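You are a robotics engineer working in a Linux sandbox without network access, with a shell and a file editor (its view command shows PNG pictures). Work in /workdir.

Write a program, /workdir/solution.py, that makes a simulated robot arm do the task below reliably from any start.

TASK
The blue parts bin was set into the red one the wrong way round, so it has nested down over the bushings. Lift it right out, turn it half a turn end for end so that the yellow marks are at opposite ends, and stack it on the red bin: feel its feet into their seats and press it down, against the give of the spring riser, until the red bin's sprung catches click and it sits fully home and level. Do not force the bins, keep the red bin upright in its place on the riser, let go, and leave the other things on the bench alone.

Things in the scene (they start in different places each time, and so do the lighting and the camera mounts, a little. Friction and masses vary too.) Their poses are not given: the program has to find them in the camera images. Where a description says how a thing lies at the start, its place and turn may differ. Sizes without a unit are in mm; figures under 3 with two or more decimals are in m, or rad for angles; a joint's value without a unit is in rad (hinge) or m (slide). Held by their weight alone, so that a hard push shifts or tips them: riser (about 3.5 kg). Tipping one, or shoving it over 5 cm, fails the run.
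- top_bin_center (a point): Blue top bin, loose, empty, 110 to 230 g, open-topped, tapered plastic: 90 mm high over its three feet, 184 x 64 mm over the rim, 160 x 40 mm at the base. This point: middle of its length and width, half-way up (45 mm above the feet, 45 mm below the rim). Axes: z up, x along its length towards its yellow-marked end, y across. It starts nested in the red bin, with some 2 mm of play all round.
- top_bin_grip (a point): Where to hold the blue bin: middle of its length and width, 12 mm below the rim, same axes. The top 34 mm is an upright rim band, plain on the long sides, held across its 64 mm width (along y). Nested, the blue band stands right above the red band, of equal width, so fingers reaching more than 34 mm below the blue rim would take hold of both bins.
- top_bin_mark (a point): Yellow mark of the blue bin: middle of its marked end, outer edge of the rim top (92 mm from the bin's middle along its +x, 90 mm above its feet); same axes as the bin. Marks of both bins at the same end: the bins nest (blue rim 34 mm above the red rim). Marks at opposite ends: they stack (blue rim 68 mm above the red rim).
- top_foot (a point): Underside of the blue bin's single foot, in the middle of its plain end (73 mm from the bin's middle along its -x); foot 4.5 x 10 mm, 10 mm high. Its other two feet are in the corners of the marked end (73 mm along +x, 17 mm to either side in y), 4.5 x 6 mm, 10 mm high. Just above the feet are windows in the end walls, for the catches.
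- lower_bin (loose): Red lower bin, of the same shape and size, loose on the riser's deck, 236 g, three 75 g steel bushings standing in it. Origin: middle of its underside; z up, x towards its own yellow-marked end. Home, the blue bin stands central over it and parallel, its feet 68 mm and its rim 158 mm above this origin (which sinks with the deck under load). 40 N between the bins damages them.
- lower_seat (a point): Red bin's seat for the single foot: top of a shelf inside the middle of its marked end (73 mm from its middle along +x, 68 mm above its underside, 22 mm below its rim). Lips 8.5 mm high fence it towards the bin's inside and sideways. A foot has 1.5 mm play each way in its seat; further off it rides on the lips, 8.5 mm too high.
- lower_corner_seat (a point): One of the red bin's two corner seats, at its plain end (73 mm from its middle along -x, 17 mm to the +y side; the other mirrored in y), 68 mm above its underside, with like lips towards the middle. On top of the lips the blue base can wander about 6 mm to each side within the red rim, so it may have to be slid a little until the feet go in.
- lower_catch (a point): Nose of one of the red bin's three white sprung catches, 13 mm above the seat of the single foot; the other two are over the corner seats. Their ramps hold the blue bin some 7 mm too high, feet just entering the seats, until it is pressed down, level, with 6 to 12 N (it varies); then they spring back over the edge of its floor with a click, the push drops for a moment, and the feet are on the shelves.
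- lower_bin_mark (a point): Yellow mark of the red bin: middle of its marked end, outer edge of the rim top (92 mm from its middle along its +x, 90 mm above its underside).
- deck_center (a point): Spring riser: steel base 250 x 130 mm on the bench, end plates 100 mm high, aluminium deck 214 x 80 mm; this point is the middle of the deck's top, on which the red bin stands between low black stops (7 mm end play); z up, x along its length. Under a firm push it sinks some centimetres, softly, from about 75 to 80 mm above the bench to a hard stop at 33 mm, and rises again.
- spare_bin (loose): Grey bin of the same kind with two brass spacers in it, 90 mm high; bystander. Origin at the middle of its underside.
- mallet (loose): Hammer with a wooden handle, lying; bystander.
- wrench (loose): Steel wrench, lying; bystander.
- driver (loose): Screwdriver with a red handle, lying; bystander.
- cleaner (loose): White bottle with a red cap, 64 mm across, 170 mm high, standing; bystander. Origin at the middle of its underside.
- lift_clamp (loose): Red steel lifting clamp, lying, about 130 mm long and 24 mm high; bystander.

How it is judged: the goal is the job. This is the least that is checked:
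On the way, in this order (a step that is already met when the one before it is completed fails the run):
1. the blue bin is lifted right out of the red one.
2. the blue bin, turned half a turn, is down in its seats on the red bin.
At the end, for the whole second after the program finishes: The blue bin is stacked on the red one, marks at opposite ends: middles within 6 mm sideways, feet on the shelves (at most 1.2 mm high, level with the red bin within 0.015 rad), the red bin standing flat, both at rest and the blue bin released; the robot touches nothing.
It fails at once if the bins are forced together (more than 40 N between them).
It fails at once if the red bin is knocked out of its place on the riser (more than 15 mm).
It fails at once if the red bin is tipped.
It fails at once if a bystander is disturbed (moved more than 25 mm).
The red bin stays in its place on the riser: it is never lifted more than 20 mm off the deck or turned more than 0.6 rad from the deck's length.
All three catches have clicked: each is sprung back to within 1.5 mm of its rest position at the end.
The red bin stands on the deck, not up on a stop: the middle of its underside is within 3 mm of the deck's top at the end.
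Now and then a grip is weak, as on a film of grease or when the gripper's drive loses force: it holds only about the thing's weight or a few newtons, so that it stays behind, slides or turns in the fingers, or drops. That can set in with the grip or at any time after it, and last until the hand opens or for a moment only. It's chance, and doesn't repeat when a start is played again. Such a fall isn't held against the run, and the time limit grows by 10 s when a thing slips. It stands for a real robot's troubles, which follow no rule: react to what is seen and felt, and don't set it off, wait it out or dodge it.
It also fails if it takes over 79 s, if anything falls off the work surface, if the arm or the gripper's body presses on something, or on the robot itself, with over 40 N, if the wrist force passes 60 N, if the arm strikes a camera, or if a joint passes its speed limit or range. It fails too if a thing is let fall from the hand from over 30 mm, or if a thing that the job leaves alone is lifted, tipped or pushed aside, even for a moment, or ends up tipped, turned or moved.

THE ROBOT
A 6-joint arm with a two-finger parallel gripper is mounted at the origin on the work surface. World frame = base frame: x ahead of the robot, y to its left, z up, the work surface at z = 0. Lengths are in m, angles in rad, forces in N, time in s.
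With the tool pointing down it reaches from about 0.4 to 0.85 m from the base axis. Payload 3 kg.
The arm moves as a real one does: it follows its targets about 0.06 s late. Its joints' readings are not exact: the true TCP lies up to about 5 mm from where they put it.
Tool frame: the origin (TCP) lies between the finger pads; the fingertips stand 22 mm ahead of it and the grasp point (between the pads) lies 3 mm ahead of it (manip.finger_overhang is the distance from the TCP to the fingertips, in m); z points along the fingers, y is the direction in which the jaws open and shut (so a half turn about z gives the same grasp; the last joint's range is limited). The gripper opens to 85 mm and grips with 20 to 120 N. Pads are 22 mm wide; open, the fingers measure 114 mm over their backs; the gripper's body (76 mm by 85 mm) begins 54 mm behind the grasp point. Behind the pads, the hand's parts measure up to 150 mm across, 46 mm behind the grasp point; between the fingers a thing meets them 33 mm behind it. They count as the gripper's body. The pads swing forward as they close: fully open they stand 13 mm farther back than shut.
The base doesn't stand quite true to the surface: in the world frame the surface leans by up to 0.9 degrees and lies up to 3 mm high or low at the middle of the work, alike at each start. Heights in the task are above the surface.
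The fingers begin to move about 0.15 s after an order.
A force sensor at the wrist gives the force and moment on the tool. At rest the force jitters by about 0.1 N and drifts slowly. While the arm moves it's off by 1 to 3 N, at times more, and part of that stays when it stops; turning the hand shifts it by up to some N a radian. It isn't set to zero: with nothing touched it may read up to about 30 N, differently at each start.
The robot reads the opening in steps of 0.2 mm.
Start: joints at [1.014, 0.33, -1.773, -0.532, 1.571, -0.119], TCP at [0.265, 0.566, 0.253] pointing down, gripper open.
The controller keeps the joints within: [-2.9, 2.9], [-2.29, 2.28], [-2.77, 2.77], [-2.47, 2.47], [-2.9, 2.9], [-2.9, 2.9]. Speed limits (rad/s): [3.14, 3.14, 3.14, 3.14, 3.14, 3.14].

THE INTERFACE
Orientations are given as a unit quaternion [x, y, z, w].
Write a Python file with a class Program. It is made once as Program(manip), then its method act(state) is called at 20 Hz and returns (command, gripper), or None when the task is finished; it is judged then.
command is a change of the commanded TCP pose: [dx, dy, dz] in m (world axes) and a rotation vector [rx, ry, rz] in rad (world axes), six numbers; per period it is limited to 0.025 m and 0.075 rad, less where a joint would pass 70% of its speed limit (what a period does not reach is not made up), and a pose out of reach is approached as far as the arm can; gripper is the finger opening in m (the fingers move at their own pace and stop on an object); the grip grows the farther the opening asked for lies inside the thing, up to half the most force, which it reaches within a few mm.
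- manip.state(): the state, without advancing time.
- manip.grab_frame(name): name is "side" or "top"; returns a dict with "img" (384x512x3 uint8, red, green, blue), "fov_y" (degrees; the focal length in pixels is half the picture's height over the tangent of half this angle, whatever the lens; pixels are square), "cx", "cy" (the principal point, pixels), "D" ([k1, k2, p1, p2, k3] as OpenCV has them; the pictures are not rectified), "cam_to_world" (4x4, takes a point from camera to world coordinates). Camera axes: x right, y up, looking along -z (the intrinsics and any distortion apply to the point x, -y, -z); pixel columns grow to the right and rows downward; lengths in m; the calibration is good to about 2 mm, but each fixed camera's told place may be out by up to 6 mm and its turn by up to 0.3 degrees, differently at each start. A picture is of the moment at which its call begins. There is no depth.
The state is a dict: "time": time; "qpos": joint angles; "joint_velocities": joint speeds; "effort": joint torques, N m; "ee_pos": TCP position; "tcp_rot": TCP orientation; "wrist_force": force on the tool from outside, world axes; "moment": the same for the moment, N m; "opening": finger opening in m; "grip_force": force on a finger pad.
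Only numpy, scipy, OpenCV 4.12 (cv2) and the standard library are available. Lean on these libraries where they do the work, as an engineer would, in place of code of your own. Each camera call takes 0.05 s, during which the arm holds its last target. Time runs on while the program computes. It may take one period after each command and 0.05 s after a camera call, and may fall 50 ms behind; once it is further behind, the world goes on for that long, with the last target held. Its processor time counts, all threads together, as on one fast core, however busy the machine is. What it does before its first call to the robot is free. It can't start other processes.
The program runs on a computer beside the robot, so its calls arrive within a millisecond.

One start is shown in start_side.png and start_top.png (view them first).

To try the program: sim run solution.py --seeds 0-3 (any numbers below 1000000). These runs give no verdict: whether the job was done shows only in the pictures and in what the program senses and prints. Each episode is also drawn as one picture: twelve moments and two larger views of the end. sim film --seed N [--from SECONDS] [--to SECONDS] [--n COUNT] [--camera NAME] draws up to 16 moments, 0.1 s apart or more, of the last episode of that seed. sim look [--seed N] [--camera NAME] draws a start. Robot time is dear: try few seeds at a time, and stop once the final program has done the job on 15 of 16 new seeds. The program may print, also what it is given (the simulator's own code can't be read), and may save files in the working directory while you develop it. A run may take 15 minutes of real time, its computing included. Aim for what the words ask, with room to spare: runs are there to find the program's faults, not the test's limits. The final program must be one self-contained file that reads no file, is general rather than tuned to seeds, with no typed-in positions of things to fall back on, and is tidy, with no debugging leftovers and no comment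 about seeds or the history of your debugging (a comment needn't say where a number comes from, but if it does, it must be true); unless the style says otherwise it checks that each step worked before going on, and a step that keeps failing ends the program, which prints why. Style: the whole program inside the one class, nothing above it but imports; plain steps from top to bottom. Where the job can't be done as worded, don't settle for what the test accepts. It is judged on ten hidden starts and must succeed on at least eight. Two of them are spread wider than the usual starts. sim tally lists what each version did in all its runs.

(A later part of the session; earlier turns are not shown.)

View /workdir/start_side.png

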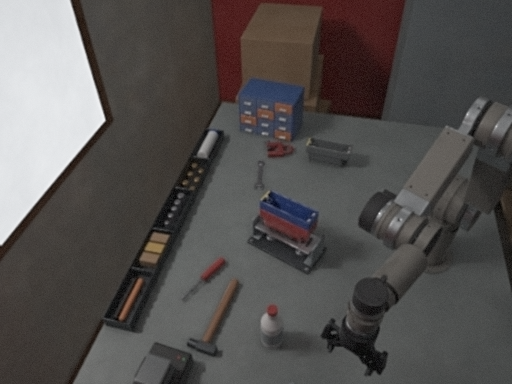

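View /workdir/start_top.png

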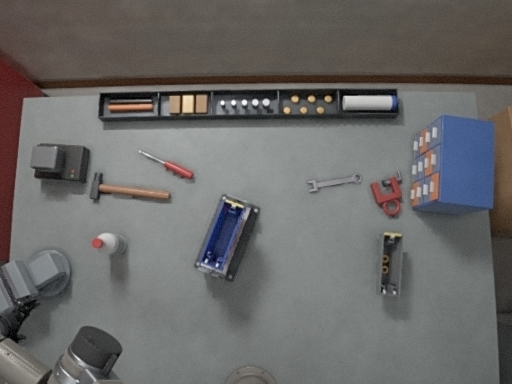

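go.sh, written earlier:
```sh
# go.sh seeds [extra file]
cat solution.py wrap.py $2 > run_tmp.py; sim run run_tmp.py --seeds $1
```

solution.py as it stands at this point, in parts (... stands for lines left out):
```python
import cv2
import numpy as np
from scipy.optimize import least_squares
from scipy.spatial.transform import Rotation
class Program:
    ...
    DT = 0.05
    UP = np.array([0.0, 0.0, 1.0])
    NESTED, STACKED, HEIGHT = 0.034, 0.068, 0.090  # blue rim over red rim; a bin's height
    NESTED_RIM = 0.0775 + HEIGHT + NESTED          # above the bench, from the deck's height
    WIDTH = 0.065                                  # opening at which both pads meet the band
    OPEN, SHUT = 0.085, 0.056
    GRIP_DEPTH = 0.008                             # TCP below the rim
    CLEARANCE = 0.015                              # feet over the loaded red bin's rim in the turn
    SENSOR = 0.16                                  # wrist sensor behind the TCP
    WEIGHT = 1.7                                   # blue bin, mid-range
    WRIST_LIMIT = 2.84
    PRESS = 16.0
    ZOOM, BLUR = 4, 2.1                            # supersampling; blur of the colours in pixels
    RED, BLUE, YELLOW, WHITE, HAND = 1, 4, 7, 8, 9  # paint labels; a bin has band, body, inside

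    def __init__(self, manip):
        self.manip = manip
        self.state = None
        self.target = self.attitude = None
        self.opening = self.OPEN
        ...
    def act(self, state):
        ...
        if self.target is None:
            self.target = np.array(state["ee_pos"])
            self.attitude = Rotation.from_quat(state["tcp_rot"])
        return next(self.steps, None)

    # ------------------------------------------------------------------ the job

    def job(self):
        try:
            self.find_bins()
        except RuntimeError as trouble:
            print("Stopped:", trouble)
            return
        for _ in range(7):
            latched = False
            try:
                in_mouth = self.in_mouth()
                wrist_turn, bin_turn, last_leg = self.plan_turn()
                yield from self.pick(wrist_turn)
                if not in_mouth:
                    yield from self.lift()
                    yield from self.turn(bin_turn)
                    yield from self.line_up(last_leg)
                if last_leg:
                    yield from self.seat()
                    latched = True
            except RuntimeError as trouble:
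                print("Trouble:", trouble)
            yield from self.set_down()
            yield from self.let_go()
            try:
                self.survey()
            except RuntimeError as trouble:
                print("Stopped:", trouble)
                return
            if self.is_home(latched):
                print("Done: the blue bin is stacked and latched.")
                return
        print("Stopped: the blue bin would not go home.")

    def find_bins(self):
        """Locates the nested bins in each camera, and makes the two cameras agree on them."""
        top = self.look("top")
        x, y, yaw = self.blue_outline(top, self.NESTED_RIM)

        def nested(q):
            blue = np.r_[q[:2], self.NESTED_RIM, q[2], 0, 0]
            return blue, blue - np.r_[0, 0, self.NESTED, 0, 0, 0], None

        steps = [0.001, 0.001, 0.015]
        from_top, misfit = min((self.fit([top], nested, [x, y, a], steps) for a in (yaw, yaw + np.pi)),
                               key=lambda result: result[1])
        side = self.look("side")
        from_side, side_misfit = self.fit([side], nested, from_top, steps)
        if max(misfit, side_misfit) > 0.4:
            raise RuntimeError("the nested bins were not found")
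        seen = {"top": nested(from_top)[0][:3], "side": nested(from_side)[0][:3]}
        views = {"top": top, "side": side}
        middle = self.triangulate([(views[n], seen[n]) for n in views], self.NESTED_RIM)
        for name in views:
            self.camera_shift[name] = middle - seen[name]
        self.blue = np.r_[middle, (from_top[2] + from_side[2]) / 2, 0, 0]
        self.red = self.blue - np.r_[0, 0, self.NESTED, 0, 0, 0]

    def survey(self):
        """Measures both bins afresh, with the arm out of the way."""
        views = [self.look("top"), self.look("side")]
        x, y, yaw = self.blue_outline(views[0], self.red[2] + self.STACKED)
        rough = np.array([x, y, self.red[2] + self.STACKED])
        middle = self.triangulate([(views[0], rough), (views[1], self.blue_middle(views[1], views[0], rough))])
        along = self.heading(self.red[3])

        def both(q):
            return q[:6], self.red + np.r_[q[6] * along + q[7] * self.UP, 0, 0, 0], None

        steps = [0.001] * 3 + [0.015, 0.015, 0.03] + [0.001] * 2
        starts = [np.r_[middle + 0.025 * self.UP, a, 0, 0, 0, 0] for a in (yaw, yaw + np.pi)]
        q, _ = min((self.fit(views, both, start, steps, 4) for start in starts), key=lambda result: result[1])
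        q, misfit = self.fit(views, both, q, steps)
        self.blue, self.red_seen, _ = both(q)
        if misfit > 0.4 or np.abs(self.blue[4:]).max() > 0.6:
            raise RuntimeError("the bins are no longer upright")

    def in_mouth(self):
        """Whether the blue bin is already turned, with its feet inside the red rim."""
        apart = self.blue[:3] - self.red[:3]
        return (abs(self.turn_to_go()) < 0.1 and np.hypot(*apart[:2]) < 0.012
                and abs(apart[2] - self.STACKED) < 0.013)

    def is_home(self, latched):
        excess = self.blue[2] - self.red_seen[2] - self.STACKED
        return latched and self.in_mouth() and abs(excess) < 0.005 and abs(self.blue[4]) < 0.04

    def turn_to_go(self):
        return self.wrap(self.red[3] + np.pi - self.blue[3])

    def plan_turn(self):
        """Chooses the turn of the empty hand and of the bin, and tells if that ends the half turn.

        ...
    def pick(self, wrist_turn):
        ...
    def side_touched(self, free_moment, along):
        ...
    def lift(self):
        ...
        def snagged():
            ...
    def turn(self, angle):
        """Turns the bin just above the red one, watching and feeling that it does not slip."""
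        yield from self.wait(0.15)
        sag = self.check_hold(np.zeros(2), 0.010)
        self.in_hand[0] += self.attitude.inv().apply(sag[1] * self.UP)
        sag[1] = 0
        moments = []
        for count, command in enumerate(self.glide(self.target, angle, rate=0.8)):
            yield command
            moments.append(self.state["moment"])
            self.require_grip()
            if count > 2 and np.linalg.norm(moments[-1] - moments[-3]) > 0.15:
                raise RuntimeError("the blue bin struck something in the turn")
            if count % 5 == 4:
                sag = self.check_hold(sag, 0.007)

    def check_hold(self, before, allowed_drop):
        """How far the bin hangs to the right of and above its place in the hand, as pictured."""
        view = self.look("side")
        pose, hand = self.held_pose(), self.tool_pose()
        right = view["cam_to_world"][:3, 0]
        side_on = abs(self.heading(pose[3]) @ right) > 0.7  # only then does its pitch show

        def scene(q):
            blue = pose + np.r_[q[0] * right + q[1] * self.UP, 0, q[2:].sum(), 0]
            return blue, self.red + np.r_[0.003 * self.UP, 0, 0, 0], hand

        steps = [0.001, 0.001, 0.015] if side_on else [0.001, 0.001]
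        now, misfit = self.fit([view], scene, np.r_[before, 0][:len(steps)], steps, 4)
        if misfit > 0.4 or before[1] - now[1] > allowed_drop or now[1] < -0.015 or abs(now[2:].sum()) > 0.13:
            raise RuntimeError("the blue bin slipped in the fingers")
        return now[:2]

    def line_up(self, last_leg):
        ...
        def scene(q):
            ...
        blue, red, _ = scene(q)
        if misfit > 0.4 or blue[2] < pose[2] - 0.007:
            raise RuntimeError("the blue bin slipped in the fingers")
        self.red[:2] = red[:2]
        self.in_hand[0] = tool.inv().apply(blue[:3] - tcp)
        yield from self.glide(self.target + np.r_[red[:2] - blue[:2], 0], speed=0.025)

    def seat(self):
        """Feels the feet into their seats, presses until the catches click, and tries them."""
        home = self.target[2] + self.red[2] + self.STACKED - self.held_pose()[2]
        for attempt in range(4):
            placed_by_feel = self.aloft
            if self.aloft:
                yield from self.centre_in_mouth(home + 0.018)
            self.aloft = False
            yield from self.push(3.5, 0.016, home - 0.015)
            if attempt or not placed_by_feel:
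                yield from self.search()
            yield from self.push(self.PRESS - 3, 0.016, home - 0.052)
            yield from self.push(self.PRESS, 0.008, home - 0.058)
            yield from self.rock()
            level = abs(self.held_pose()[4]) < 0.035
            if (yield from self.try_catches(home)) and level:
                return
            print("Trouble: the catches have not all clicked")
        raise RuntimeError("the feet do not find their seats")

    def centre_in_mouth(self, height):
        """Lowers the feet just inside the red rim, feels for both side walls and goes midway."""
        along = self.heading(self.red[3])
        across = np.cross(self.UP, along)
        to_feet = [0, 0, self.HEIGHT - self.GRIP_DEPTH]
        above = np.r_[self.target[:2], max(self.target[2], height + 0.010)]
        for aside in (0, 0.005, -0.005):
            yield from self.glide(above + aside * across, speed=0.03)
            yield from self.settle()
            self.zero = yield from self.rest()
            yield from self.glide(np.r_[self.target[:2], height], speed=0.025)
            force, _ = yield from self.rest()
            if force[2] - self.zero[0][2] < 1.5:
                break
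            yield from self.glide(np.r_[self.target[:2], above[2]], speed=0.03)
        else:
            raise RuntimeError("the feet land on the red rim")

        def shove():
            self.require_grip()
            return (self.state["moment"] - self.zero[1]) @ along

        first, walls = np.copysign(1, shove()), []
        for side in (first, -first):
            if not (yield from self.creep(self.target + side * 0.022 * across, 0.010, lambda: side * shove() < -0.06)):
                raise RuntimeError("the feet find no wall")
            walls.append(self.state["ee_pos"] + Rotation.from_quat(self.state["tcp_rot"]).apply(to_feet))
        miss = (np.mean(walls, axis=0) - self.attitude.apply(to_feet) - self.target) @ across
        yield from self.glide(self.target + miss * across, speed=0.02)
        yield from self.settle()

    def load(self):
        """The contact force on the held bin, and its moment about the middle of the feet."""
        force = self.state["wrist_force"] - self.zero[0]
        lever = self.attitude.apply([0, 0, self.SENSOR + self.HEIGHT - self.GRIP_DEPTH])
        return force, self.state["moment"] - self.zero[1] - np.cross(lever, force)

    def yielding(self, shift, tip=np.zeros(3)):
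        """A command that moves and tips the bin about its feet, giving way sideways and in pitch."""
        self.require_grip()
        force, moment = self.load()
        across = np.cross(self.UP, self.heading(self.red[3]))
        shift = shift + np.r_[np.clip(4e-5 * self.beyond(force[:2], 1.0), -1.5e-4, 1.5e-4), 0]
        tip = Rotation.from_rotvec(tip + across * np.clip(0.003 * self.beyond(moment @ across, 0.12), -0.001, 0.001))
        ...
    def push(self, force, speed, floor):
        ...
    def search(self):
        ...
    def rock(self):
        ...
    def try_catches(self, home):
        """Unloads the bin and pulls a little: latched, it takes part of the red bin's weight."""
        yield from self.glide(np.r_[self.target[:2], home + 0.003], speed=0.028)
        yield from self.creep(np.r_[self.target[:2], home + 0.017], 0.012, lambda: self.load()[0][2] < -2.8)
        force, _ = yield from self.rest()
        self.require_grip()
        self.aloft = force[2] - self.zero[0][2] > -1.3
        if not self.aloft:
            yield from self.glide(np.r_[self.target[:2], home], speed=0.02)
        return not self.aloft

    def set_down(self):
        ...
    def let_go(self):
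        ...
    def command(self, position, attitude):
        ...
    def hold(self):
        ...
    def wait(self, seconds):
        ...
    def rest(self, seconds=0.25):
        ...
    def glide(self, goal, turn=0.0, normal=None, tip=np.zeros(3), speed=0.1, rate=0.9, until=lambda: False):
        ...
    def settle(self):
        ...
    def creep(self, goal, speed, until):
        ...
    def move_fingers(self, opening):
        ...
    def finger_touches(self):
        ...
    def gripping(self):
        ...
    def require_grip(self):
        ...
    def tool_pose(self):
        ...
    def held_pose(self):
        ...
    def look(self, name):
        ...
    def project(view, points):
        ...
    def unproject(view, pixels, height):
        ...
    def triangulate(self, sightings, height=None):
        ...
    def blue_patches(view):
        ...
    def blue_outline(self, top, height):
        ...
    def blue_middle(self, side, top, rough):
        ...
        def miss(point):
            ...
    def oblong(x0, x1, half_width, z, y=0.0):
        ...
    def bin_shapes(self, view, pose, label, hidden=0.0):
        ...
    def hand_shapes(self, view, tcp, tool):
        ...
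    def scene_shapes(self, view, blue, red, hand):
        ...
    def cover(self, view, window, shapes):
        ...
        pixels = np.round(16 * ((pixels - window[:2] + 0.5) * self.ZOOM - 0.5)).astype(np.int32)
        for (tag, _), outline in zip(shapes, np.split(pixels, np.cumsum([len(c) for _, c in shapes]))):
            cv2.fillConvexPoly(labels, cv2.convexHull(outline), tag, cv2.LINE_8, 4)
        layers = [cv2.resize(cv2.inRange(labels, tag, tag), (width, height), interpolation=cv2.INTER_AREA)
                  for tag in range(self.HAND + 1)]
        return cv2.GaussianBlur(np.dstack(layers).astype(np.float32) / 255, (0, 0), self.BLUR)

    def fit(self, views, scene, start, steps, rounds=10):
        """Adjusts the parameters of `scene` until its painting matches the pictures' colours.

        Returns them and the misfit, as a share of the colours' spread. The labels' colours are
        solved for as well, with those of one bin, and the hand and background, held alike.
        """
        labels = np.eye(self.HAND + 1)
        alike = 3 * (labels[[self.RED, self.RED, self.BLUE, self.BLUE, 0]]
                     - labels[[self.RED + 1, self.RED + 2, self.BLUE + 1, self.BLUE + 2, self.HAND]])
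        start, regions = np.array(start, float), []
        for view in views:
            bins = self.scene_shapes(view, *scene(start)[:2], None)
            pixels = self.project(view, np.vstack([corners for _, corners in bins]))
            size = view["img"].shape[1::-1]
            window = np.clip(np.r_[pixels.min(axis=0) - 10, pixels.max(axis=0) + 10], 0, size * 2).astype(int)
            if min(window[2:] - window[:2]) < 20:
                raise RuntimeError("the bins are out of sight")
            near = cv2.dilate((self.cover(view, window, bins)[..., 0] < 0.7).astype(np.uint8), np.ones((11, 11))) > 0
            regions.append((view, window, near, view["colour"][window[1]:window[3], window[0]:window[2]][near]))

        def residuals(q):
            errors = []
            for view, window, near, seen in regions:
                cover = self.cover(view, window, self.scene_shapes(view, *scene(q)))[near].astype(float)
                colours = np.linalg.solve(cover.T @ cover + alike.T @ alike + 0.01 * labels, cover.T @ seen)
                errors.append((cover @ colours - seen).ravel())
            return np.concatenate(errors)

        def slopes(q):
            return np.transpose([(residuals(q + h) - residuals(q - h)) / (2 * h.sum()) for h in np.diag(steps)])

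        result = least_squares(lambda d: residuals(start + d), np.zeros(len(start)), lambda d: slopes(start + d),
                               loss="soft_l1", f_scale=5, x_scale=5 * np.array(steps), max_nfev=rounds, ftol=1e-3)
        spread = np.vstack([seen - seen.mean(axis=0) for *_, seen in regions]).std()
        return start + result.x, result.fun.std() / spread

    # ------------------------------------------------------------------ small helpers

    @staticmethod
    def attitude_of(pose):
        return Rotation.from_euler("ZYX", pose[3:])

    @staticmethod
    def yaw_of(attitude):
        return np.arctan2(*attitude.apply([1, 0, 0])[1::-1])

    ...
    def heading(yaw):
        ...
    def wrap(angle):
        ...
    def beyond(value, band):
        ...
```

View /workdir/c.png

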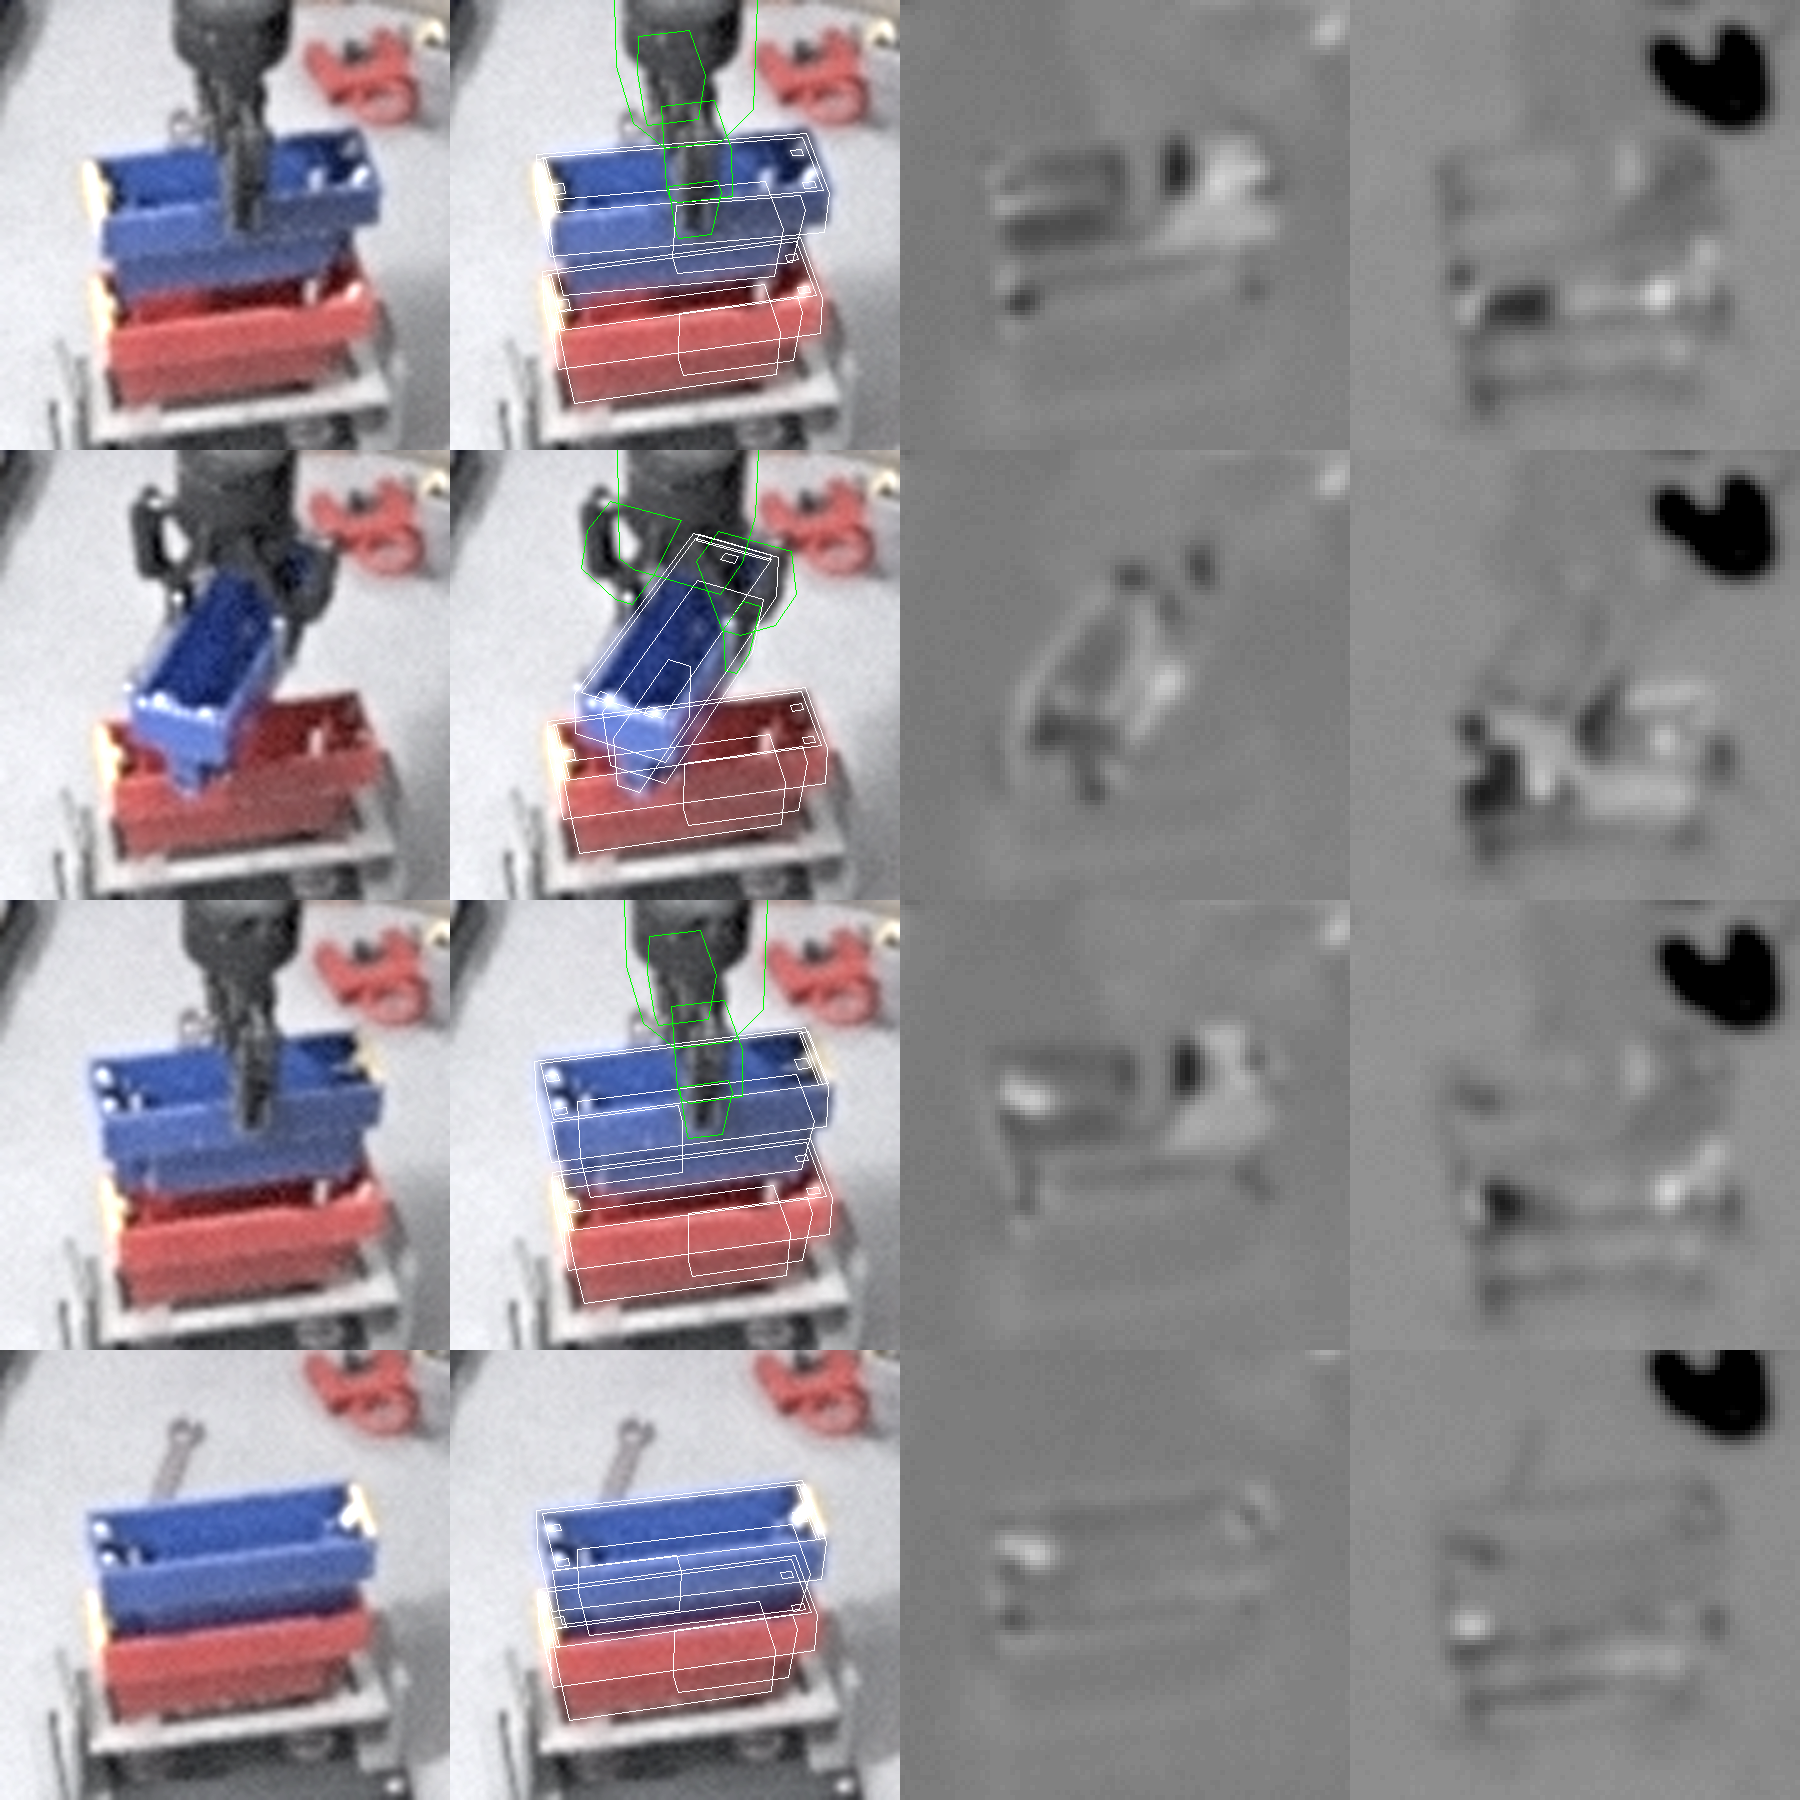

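```bash
cd /workdir; cp solution.py old.py; python3 - <<'E'
s=open('solution.py').read()
def rep(a,b):
    global s
    assert s.count(a)==1,a
    s=s.replace(a,b)
def between(a,b,new):
    global s
    i=s.index(a);j=s.index(b,i);s=s[:i]+new+s[j:]
between("    def fit(self","    # ------------------------------------------------------------------ small",'''    def fit(self, views, scene, start, steps, rounds=10):
        """Adjusts the parameters of `scene` until its painting matches the pictures' colours.

        Returns them and the misfit, as a share of the colours' spread. The labels' colours are
        solved for as well: alike within a bin, and varying smoothly over it to allow for shadows.
        """
        start, regions = np.array(start, float), []
        for view in views:
            bins = self.scene_shapes(view, *scene(start)[:2], None)
            pixels = self.project(view, np.vstack([corners for _, corners in bins]))
            size = view["img"].shape[1::-1]
            window = np.clip(np.r_[pixels.min(axis=0) - 10, pixels.max(axis=0) + 10], 0, size * 2).astype(int)
            if min(window[2:] - window[:2]) < 20:
                raise RuntimeError("the bins are out of sight")
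            near = cv2.dilate((self.cover(view, window, bins)[..., 0] < 0.7).astype(np.uint8), np.ones((11, 11))) > 0
            v, u = ((np.argwhere(near) - np.array(near.shape) / 2) / 25).T
            seen = view["colour"][window[1]:window[3], window[0]:window[2]][near]
            regions.append((view, window, near, np.c_[u, v, u * u, u * v, u ** 3], seen))
        unit = np.eye(self.HAND + 1 + 2 * 5)
        alike = 3 * (unit[[self.RED, self.RED, self.BLUE, self.BLUE, 0]]
                     - unit[[self.RED + 1, self.RED + 2, self.BLUE + 1, self.BLUE + 2, self.HAND]])
        restraint = alike.T @ alike + np.diag([0.01] * (self.HAND + 1) + [RIDGE] * (2 * 5))

        def residuals(q):
            errors = []
            for view, window, near, shading, seen in regions:
                cover = self.cover(view, window, self.scene_shapes(view, *scene(q)))[near]
                paint = np.hstack([cover] + [shading * cover[:, tag:tag + 3].sum(axis=1, keepdims=True)
                                             for tag in (self.RED, self.BLUE)])
                errors.append((paint @ np.linalg.solve(paint.T @ paint + restraint, paint.T @ seen) - seen).ravel())
            return np.concatenate(errors)

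        def slopes(q):
            return np.transpose([(residuals(q + h) - residuals(q - h)) / (2 * h.sum()) for h in np.diag(steps)])

        result = least_squares(lambda d: residuals(start + d), np.zeros(len(start)), lambda d: slopes(start + d),
                               loss="soft_l1", f_scale=5, x_scale=5 * np.array(steps), max_nfev=rounds, ftol=1e-3)
        spread = np.abs(np.vstack([seen - seen.mean(axis=0) for *_, seen in regions])).mean()
        return start + result.x, np.abs(result.fun).mean() / spread

''')
open('solution.py','w').write(s)
E
cat > replay.py <<'E'
import pickle,glob,sys,cv2,numpy as np,time
import solution,old
np.set_printoptions(precision=1,suppress=True,linewidth=200)
def prep(v):
    v=dict(v);im=v['img'].astype(np.float32);v['colour']=im[...,[2,0]]-im[...,1:2];return v
for fn in sorted(glob.glob('e_*.pkl'))[-3:]:
  log,fr,fits=pickle.load(open(fn,'rb'))
  for name,P,ridge in(('old',old.Program(None),0),('r1',solution.Program(None),1),('r8',solution.Program(None),8)):
    solution.RIDGE=ridge;out=[];o2=[];t=time.time()
    for who,q,m,(b,r,h),k in fits:
        v=prep(list(fr[k-1][1].values())[0]);right=v['cam_to_world'][:3,0]
        if who=='check_hold':
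            b0=b-np.r_[q[0]*right+q[1]*P.UP,0,q[2:].sum(),0]
            z,m=P.fit([v],lambda z:(b0+np.r_[z[0]*right+z[1]*P.UP,0,z[2],0],r,h),[q[0],q[1],0],[.001,.001,.015],4)
            out.append('/'.join('%.0f'%x for x in np.r_[z*1000,m*100]))
        if who=='line_up':
            u=P.heading(r[3]);z,m=P.fit([v],lambda z:(b+np.r_[z[0]*u+z[1]*P.UP,0,0,0],r+np.r_[z[2]*u+z[3]*P.UP,0,0,0],(h[0]+z[4]*u,h[1])),np.zeros(5),[.001]*5);o2.append(('line',z*1000,round(m,2)))
        if who=='survey':
            u=P.heading(r[3]);z,m=P.fit([prep(fr[k-2][1]['top']),v],lambda z:(z[:6],r+np.r_[z[6]*u+z[7]*P.UP,0,0,0],None),np.r_[b,0,0],[.001]*3+[.015,.015,.03,.001,.001])
            o2.append(('sv',np.r_[(z[:3]-r[:3])@u-z[6],z[2]-r[2]-z[7],P.wrap(z[3]-r[3]),z[4],z[5]]*1000,round(m,2)))
    print(name,'%.1fs'%(time.time()-t),*out);print('   ',*o2)
E
OMP_NUM_THREADS=1 python3 replay.py
```

```text
old 0.9s 3/-3/-11/18 2/-4/16/18 3/-5/51/20 4/-5/59/19 5/-6/25/20 5/-8/37/26 4/-5/27/25 1/-4/-0/27 -1/-5/-11/28 0/-0/-11/23 1/-0/-2/24 1/-3/0/26 -1/-5/-29/26 -2/-5/0/24 -2/-4/-38/23 -1/-3/-21/18 -1/-4/-25/17
    ('line', array([0., 0., 0., 0., 0.]), np.float64(0.25)) ('sv', array([   -3.5,    79.2, -1583.6,    10.6,   -14.8]), np.float64(0.24)) ('line', array([-0.1, -0.1,  0. ,  0. , -0.2]), np.float64(0.17)) ('sv', array([   -0.4,    67.9, -3140.5,     4.2,   -63.1]), np.float64(0.15))
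r1 1.5s 3/-4/-14/13 2/-4/4/13 3/-5/39/14 2/-6/65/13 3/-6/39/13 3/-6/83/16 4/-5/33/14 1/-5/-14/14 -0/-6/-16/13 1/-1/-19/13 1/-1/-5/13 2/-1/-19/14 1/-5/-35/15 -3/-6/-70/16 -6/-5/-76/15 -2/-4/-32/13 -2/-5/-18/12
    ('line', array([-0.7, -1.3,  2.4, -0. , -0.2]), np.float64(0.12)) ('sv', array([   -5. ,    79.5, -1583. ,     3.3,    -2. ]), np.float64(0.12)) ('line', array([ 1.5, -0.9, -0.7,  0.2, -0.8]), np.float64(0.12)) ('sv', array([    0.3,    66.1, -3133.8,    16. ,   -25.9]), np.float64(0.1))
r8 1.4s 3/-4/-14/13 2/-4/6/13 2/-5/42/14 2/-6/65/13 3/-7/47/14 3/-7/68/16 4/-6/33/15 1/-5/-14/14 -0/-6/-22/14 1/-1/-9/14 1/-1/-0/14 2/-1/3/15 1/-3/-35/16 -2/-7/-53/16 -5/-5/-73/16 -2/-4/-34/13 -2/-5/-26/12
    ('line', array([-0.7, -1. ,  2.6,  0.2,  0.3]), np.float64(0.12)) ('sv', array([   -5. ,    80.2, -1580.9,     9.7,     7. ]), np.float64(0.13)) ('line', array([ 1.6, -0.6, -0.5,  0.1, -0.8]), np.float64(0.12)) ('sv', array([    0.2,    66.8, -3135.6,    14.7,   -27.8]), np.float64(0.1))
old 0.6s -0/-4/23/16 -1/-4/23/16 -1/-4/0/17 -1/-3/0/17 -1/-3/-19/15 -1/-3/-32/15 -1/-2/-43/15 -1/-2/-50/16 -2/-3/-54/16 -6/-4/-61/19 -7/-2/-20/24 -5/0/34/23 -4/-1/-11/21 -3/-2/-24/18 -3/-3/-10/18 -2/-3/-15/16
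    ('sv', array([ 1.3, 37.4,  1.4,  6.6, 30.4]), np.float64(0.16)) ('line', array([ 0.,  0., -0., -0., -0.]), np.float64(0.12))
r1 1.0s -2/-4/27/12 -2/-4/21/12 -0/-4/-15/12 0/-4/-20/11 0/-4/-29/11 0/-4/-32/10 0/-2/-39/11 -1/-1/-27/12 -3/-3/-59/12 -4/-6/-95/13 -5/1/14/16 -4/2/38/16 -4/-1/1/16 -4/-3/-24/14 -4/-3/-14/13 -3/-3/-8/12
    ('sv', array([ 1.1, 38.2,  6.5, 14.2, 46.8]), np.float64(0.11)) ('line', array([ 1. , -0.9, -1.1,  0.7, -0.6]), np.float64(0.1))
r8 1.0s -2/-3/28/12 -2/-4/25/12 -1/-4/-13/12 -0/-4/-16/11 0/-4/-29/11 -0/-3/-30/11 0/-2/-40/11 -1/-1/-30/12 -3/-4/-60/13 -5/-6/-92/14 -5/0/4/16 -4/2/40/17 -4/-2/-15/17 -4/-2/-22/15 -4/-3/-9/13 -3/-2/-6/12
    ('sv', array([ 1.1, 36.8,  3.5, 15.1, 26.8]), np.float64(0.11)) ('line', array([ 0.9, -0.7, -0.6,  0.6, -0.5]), np.float64(0.1))
old 0.6s -1/0/-56/25 -0/-0/-54/25 -1/-0/-49/23 -0/-0/-17/19 -1/-1/0/17 -2/0/45/17 -2/0/77/22 3/-6/125/22 4/-12/167/25 2/-1/25/27 -5/1/-74/31 -9/-3/-62/32 -12/-2/-55/26 -10/-1/-10/23 -8/0/15/24 -6/0/47/23
    ('line', array([0., 0., 0., 0., 0.]), np.float64(0.22)) ('sv', array([   -1.7,    70.6, -3139.3,    19.6,    34.1]), np.float64(0.16))
r1 1.0s 1/-0/-53/14 2/-1/-58/14 2/-2/-48/14 1/-2/-11/13 1/-3/5/12 -2/1/43/12 0/0/62/14 3/-6/100/14 1/-6/150/14 1/-1/19/13 -3/-0/-50/15 -6/-1/-4/18 -7/-2/-25/16 -8/-0/-23/15 -7/-0/6/14 -5/-0/37/13
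    ('line', array([-1.2,  0.2, -0.7,  0.8,  0.8]), np.float64(0.14)) ('sv', array([  -0.2,   69.4, 3137.3,   20.3,  -17.2]), np.float64(0.09))
r8 0.9s 2/-0/-54/15 2/-1/-53/14 2/-2/-56/14 1/-1/-6/13 1/-2/2/12 -2/1/48/12 -0/-0/76/14 3/-7/118/15 1/-6/137/16 1/-1/15/14 -4/-0/-73/17 -7/-1/-19/19 -9/-2/-41/16 -8/-1/-22/15 -7/0/8/14 -5/-0/40/14
    ('line', array([-1.5,  0.2, -0.9,  0.7,  0.9]), np.float64(0.14)) ('sv', array([  -0.5,   69.8, 3139.6,   25.5,  -21.2]), np.float64(0.09))
```

```bash
cd /workdir; cp old.py solution.py; python3 - <<'E'
s=open('solution.py').read()
def rep(a,b):
    global s
    assert s.count(a)==1,a
    s=s.replace(a,b)
def between(a,b,new):
    global s
    i=s.index(a);j=s.index(b,i);s=s[:i]+new+s[j:]
rep('''        spread = np.vstack([seen - seen.mean(axis=0) for *_, seen in regions]).std()
        return start + result.x, result.fun.std() / spread''','''        spread = np.abs(np.vstack([seen - seen.mean(axis=0) for *_, seen in regions])).mean()
        return start + result.x, np.abs(result.fun).mean() / spread''')
s=s.replace("misfit > 0.4","misfit > self.MISFIT").replace("side_misfit) > 0.4","side_misfit) > self.MISFIT")
rep("    RED, BLUE, YELLOW","    MISFIT = 0.42                                  # above this a picture does not show what was fitted\n    RED, BLUE, YELLOW")
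between("    def job(self","    def find_bins",'''    def job(self):
        try:
            self.find_bins()
            clicks = 0
            for _ in range(6):
                latched = yield from self.handle_bin()
                clicks += latched
                yield from self.set_down()
                yield from self.let_go()
                self.survey()
                if latched and self.in_mouth() and (self.looks_home() or clicks > 1 or self.state["time"] > 62):
                    print("Done: the blue bin is stacked and latched.")
                    return
            print("Stopped: the blue bin would not go home.")
        except RuntimeError as trouble:
            print("Stopped:", trouble)

    def handle_bin(self):
        """Takes the blue bin as far as one grasp allows; True if that left it latched."""
        in_mouth = self.in_mouth()
        wrist_turn, bin_turn, last_leg = self.plan_turn()
        try:
            yield from self.pick(wrist_turn)
            if not in_mouth:
                yield from self.lift()
                yield from self.turn(bin_turn)
                yield from self.line_up(last_leg)
            if last_leg:
                yield from self.seat()
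            return last_leg
        except RuntimeError as trouble:
            print("Trouble:", trouble)
            return False

''')
between("    def is_home","    def turn_to_go",'''    def looks_home(self):
        excess = self.blue[2] - self.red_seen[2] - self.STACKED
        return abs(excess) < 0.005 and abs(self.blue[4]) < 0.04

''')
between("    def seat(self","    def load(",'''    def seat(self):
        """Feels the feet into their seats, presses until the catches click, and tries them."""
        home = self.target[2] + self.red[2] + self.STACKED - self.held_pose()[2]
        found_resting = not self.aloft
        if self.aloft:
            yield from self.enter_mouth(home + self.IN_MOUTH)
        for attempt in range(3):
            if self.aloft:
                yield from self.centre_in_mouth()
            self.aloft = False
            yield from self.push(3.5, 0.016, home - 0.015)
            if attempt or found_resting:
                yield from self.search()
            yield from self.push(self.PRESS - 3, 0.016, home - 0.052)
            yield from self.push(self.PRESS, 0.008, home - 0.058)
            yield from self.rock()
            level = abs(self.held_pose()[4]) < 0.035
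            if (yield from self.try_catches(home)) and (level or attempt):
                return
            print("Trouble: the catches have not all clicked")
        raise RuntimeError("the feet do not find their seats")

    def enter_mouth(self, height):
        """Lowers the feet just inside the red rim, trying to either side if they land on it."""
        above = self.target
        for aside in (0, 0.005, -0.005):
            yield from self.glide(above + aside * np.cross(self.UP, self.heading(self.red[3])), speed=0.03)
            yield from self.settle()
            self.zero = yield from self.rest()
            yield from self.glide(np.r_[self.target[:2], height], speed=0.025)
            force, _ = yield from self.rest()
            self.require_grip()
            if force[2] - self.zero[0][2] < 1.5:
                return
            yield from self.glide(np.r_[self.target[:2], above[2]], speed=0.03)
        raise RuntimeError("the feet land on the red rim")

    def centre_in_mouth(self):
        """Feels for the red bin's two side walls with the corner feet, and goes midway."""
        along = self.heading(self.red[3])
        across = np.cross(self.UP, along)
        to_feet = [0, 0, self.HEIGHT - self.GRIP_DEPTH]

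        def shove():
            self.require_grip()
            return (self.state["moment"] - self.zero[1]) @ along

        side, walls = np.copysign(1, shove()), []
        while len(walls) < 2 or not 0.010 < abs(walls[-1] - walls[-2]) < 0.020:
            if len(walls) == 5:
                raise RuntimeError("the red bin's walls cannot be felt")
            yield from self.creep(self.target + side * 0.022 * across, 0.011, lambda: side * shove() < -0.06)
            walls.append((self.state["ee_pos"] + Rotation.from_quat(self.state["tcp_rot"]).apply(to_feet)) @ across)
            side = -side
        miss = np.mean(walls[-2:]) - (self.target + self.attitude.apply(to_feet)) @ across
        yield from self.glide(self.target + miss * across, speed=0.02)
        yield from self.settle()

''')
rep('''home + 0.017], 0.012, lambda: self.load()[0][2] < -2.8)''','''home + self.IN_MOUTH], 0.012, lambda: self.load()[0][2] < -3.6)''')
rep("self.zero[0][2] > -1.3","self.zero[0][2] > -1.1")
rep("    SENSOR = 0.16 ","    IN_MOUTH = 0.020                               # above home: feet inside the rim, off the lips\n    SENSOR = 0.16 ")
open('solution.py','w').write(s)
E
sh go.sh 4-7
```

```text
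seed 4: ran (78.85 s, 1.7 s of it while the program computed)
  peaks (forces smoothed over 0.04 s; joint_speed as a share of its limit): {'wrist_N': 15.64, 'joint_speed': 0.41}
  printed:
      fit find_bins [ 593.6  -93.2 5906.2] 0.16
      picked: offset [-1.5 -3.7  0. ] q6 0.09 open 62.8
      hold -3/-0/33/20 -4/-0/41/20 -2/-1/22 2/-2/23 4/0/21 2/1/22 1/2/21 -1/1/19 1/0/21
      fit line_up [-0.3 -0.3  0.8  0.   0.3] 0.20
      times pick 0.0 lift 7.5 turn 9.3 line_up 11.9 set_down 12.4 let_go 14.0
      fit survey [ 592.9  -99.6  245.6 4344.2   66.9   15.3   -1.1   -4.3] 0.19
      survey: along -0.1 across -0.1 dz 83.8 (vs rest 79.5) togo -1.584 pitch 0.067 roll 0.015
      picked: offset [-0.7 -4.   0. ] q6 -1.52 open 62.8
      hold -2/-2/20 -1/-0/21 -2/-0/-88/22 -3/-1/-111/19 -2/-2/-112/20 -2/-1/-106/24 -1/-1/-91/22 -1/-0/-85/20 -1/0/-62/21
      fit line_up [ 1.2  0.6 -0.4  0.8  2.3] 0.23
      wall True 0.7
      wall True 0.5
      wall True -0.2
      wall False -18.0
      pull F [0.4 0.3 0.3] Mc(cNm) [-7.8 14.9 -0.7] tilt(mrad) [ 51.2 -20.2] moved [ -2.5  -8.8 -16.8]
    Trouble: the catches have not all clicked
      wall True -4.9
      wall True -4.0
      wall True -4.5
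      wall True -5.2
      wall True -6.2
    Trouble: the red bin's walls cannot be felt
      times pick 17.3 lift 27.1 turn 28.2 line_up 30.7 seat 31.2 centre_in_mouth 33.9 rock 41.9 try_catches 43.1 centre_in_mouth 45.9 set_down 48.9 let_go 49.9
      fit survey [ 587.7  -98.4  241.7 2749.7  -31.2  -30.9   -5.1   -1.8] 0.18
      survey: along -0.9 across -0.9 dz 77.4 (vs rest 75.6) togo 0.010 pitch -0.031 roll -0.031
      picked: offset [-0.3 -3.1  0. ] q6 0.10 open 62.8
    Trouble: the grip gave way
      times pick 53.3 seat 59.7 set_down 59.9 let_go 60.2
      fit survey [ 588.8  -96.1  240.1 2755.   -49.9   -2.5   -3.9   -4. ] 0.17
      survey: along -2.1 across 1.6 dz 78.0 (vs rest 74.0) togo 0.005 pitch -0.050 roll -0.002
      picked: offset [-0.  -2.4  0. ] q6 0.09 open 63.5
    WRAPPER STOP
seed 5: ran (48.54 s, 1.14 s of it while the program computed)
  peaks (forces smoothed over 0.04 s; joint_speed as a share of its limit): {'wrist_N': 15.62, 'joint_speed': 0.41}
  printed:
      fit find_bins [ 553.1  121.9 6082. ] 0.08
      picked: offset [-0.9 -4.2  0. ] q6 0.28 open 62.8
      hold -1/-3/20/10 -1/0/28/10 -2/0/61/10 2/0/11 3/1/10 1/1/11 0/-1/12 -4/-3/11 -5/-3/11
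      fit line_up [ 3.3  4.   0.   3.2 -0.8] 0.11
      times pick 0.0 lift 7.0 turn 8.8 line_up 11.4 set_down 12.0 let_go 13.6
      fit survey [ 550.6  118.2  244.8 4503.5   11.1   49.    -0.5    0. ] 0.14
      survey: along -1.4 across -2.4 dz 77.7 (vs rest 77.8) togo -1.565 pitch 0.011 roll 0.049
      picked: offset [-1.  -4.2  0. ] q6 -1.29 open 62.8
      hold -4/-2/11 -3/-0/11 -3/0/12 -2/1/-40/13 -2/2/-62/11 -1/2/-55/10 -1/1/-54/10 -1/2/-27/10 -1/1/-7/10
      fit line_up [0.9 1.4 0.2 3.1 3.9] 0.10
      wall True 0.4
      wall True -9.1
      wall True 6.6
      pull F [-0.2 -0.2 -5. ] Mc(cNm) [ 1.5 -4.8  1.3] tilt(mrad) [ 2.7 -0.5] moved [ -1.1  -0.8 -29.4]
      times pick 16.8 lift 26.2 turn 26.9 line_up 29.4 seat 29.9 centre_in_mouth 31.4 rock 39.1 try_catches 40.3 set_down 43.0 let_go 43.3
      fit survey [ 550.8  120.3  234.5 2935.6   -4.3  -80.7    1.    -2. ] 0.12
      survey: along -3.3 across -0.3 dz 69.4 (vs rest 67.5) togo 0.003 pitch -0.004 roll -0.081
    Done: the blue bin is stacked and latched.
seed 6: ran (48.03 s, 1.18 s of it while the program computed)
  peaks (forces smoothed over 0.04 s; joint_speed as a share of its limit): {'wrist_N': 16.6, 'joint_speed': 0.52}
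  printed:
      fit find_bins [ 564.4 -104.7 6165.3] 0.20
      picked: offset [-0.1 -1.   0. ] q6 -0.20 open 62.8
      hold -0/-4/-18/15 0/1/-26/15 -1/1/-53/16 -0/1/-37/17 -1/2/-37/21 -3/4/-15/21 -3/5/21 -5/6/21 -4/6/22
      fit line_up [ 5.2 -5.   0.3  2.6  9.8] 0.21
      times pick 0.0 lift 7.5 turn 9.3 line_up 11.9 set_down 12.5 let_go 14.1
      fit survey [ 562.6 -102.9  245.8 1461.2  -20.1  -42.2   -2.3   -3.1] 0.20
      survey: along -0.8 across 4.5 dz 82.0 (vs rest 78.9) togo 1.565 pitch -0.020 roll -0.042
      picked: offset [-0.8 -1.   0. ] q6 1.37 open 62.8
      hold -3/4/24 -4/0/22 -6/-1/24 -5/-2/24 -3/-1/20 -4/-4/20 -6/-3/26/17 -5/-3/22/15 -5/-2/2/15
      fit line_up [ 5.6 -4.3  0.5  1.1  3. ] 0.15
      wall True -9.4
      wall True 6.2
      pull F [ 0.2 -0.2 -5.2] Mc(cNm) [ 3.8  3.9 -0.9] tilt(mrad) [-5.7  1.6] moved [ -1.4   0.  -28.1]
      times pick 17.3 lift 25.9 turn 26.7 line_up 29.3 seat 29.9 centre_in_mouth 31.2 rock 38.8 try_catches 40.0 set_down 42.4 let_go 42.7
      fit survey [ 562.8 -106.8  234.1 3029.4  -15.   -57.6   -2.    -3.8] 0.17
      survey: along -0.9 across 0.7 dz 71.0 (vs rest 67.2) togo -0.003 pitch -0.015 roll -0.058
    Done: the blue bin is stacked and latched.
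seed 7: ran (48.4 s, 1.15 s of it while the program computed)
  peaks (forces smoothed over 0.04 s; joint_speed as a share of its limit): {'wrist_N': 16.13, 'joint_speed': 0.41}
  printed:
      fit find_bins [ 610.4   42.4 6045.7] 0.10
      picked: offset [-0.8 -3.4  0. ] q6 0.18 open 63.4
      hold -2/-3/23/18 -3/-0/40/18 -4/-0/86/18 -3/2/19 3/-1/19 3/5/19 0/6/19 -3/1/19 -5/-0/18
      fit line_up [ 4.7  1.   3.9 -2.1  1.7] 0.16
      times pick 0.0 lift 7.1 turn 8.9 line_up 11.4 set_down 12.0 let_go 13.6
      fit survey [ 610.3   41.1  246.  4484.6   17.7   67.3   -2.    -2.9] 0.16
      survey: along -0.3 across 1.4 dz 82.0 (vs rest 79.1) togo -1.582 pitch 0.018 roll 0.067
      picked: offset [-2.5 -3.1  0. ] q6 -1.40 open 63.0
      hold -2/2/17 -2/-1/17 -3/-3/18 -7/-3/-71/18 -6/-2/-48/17 -4/-0/-31/15 -4/-1/-40/16 -3/-2/-27/17 -3/-3/-14/17
      fit line_up [ 2.9 -3.8 -1.4  1.1  2.7] 0.17
      wall True 7.2
      wall True -8.6
      pull F [ 0.2 -0.5 -4. ] Mc(cNm) [12.7 -2.3 -0.9] tilt(mrad) [-4.8  1.2] moved [  0.4  -1.2 -29.6]
      times pick 16.9 lift 26.3 turn 27.0 line_up 29.5 seat 30.0 centre_in_mouth 32.0 rock 39.2 try_catches 40.4 set_down 42.8 let_go 43.1
      fit survey [ 607.7   39.5  234.6 2906.2    6.7  -16.     1.9   -1.7] 0.14
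      survey: along -5.0 across -0.8 dz 69.5 (vs rest 67.7) togo -0.003 pitch 0.007 roll -0.016
    Done: the blue bin is stacked and latched.
seed 4 drawn, picture: /workdir/pics/film_15_4.png
seed 5 drawn, picture: /workdir/pics/film_15_5.png
seed 6 drawn, picture: /workdir/pics/film_15_6.png
seed 7 drawn, picture: /workdir/pics/film_15_7.png
4 run
```

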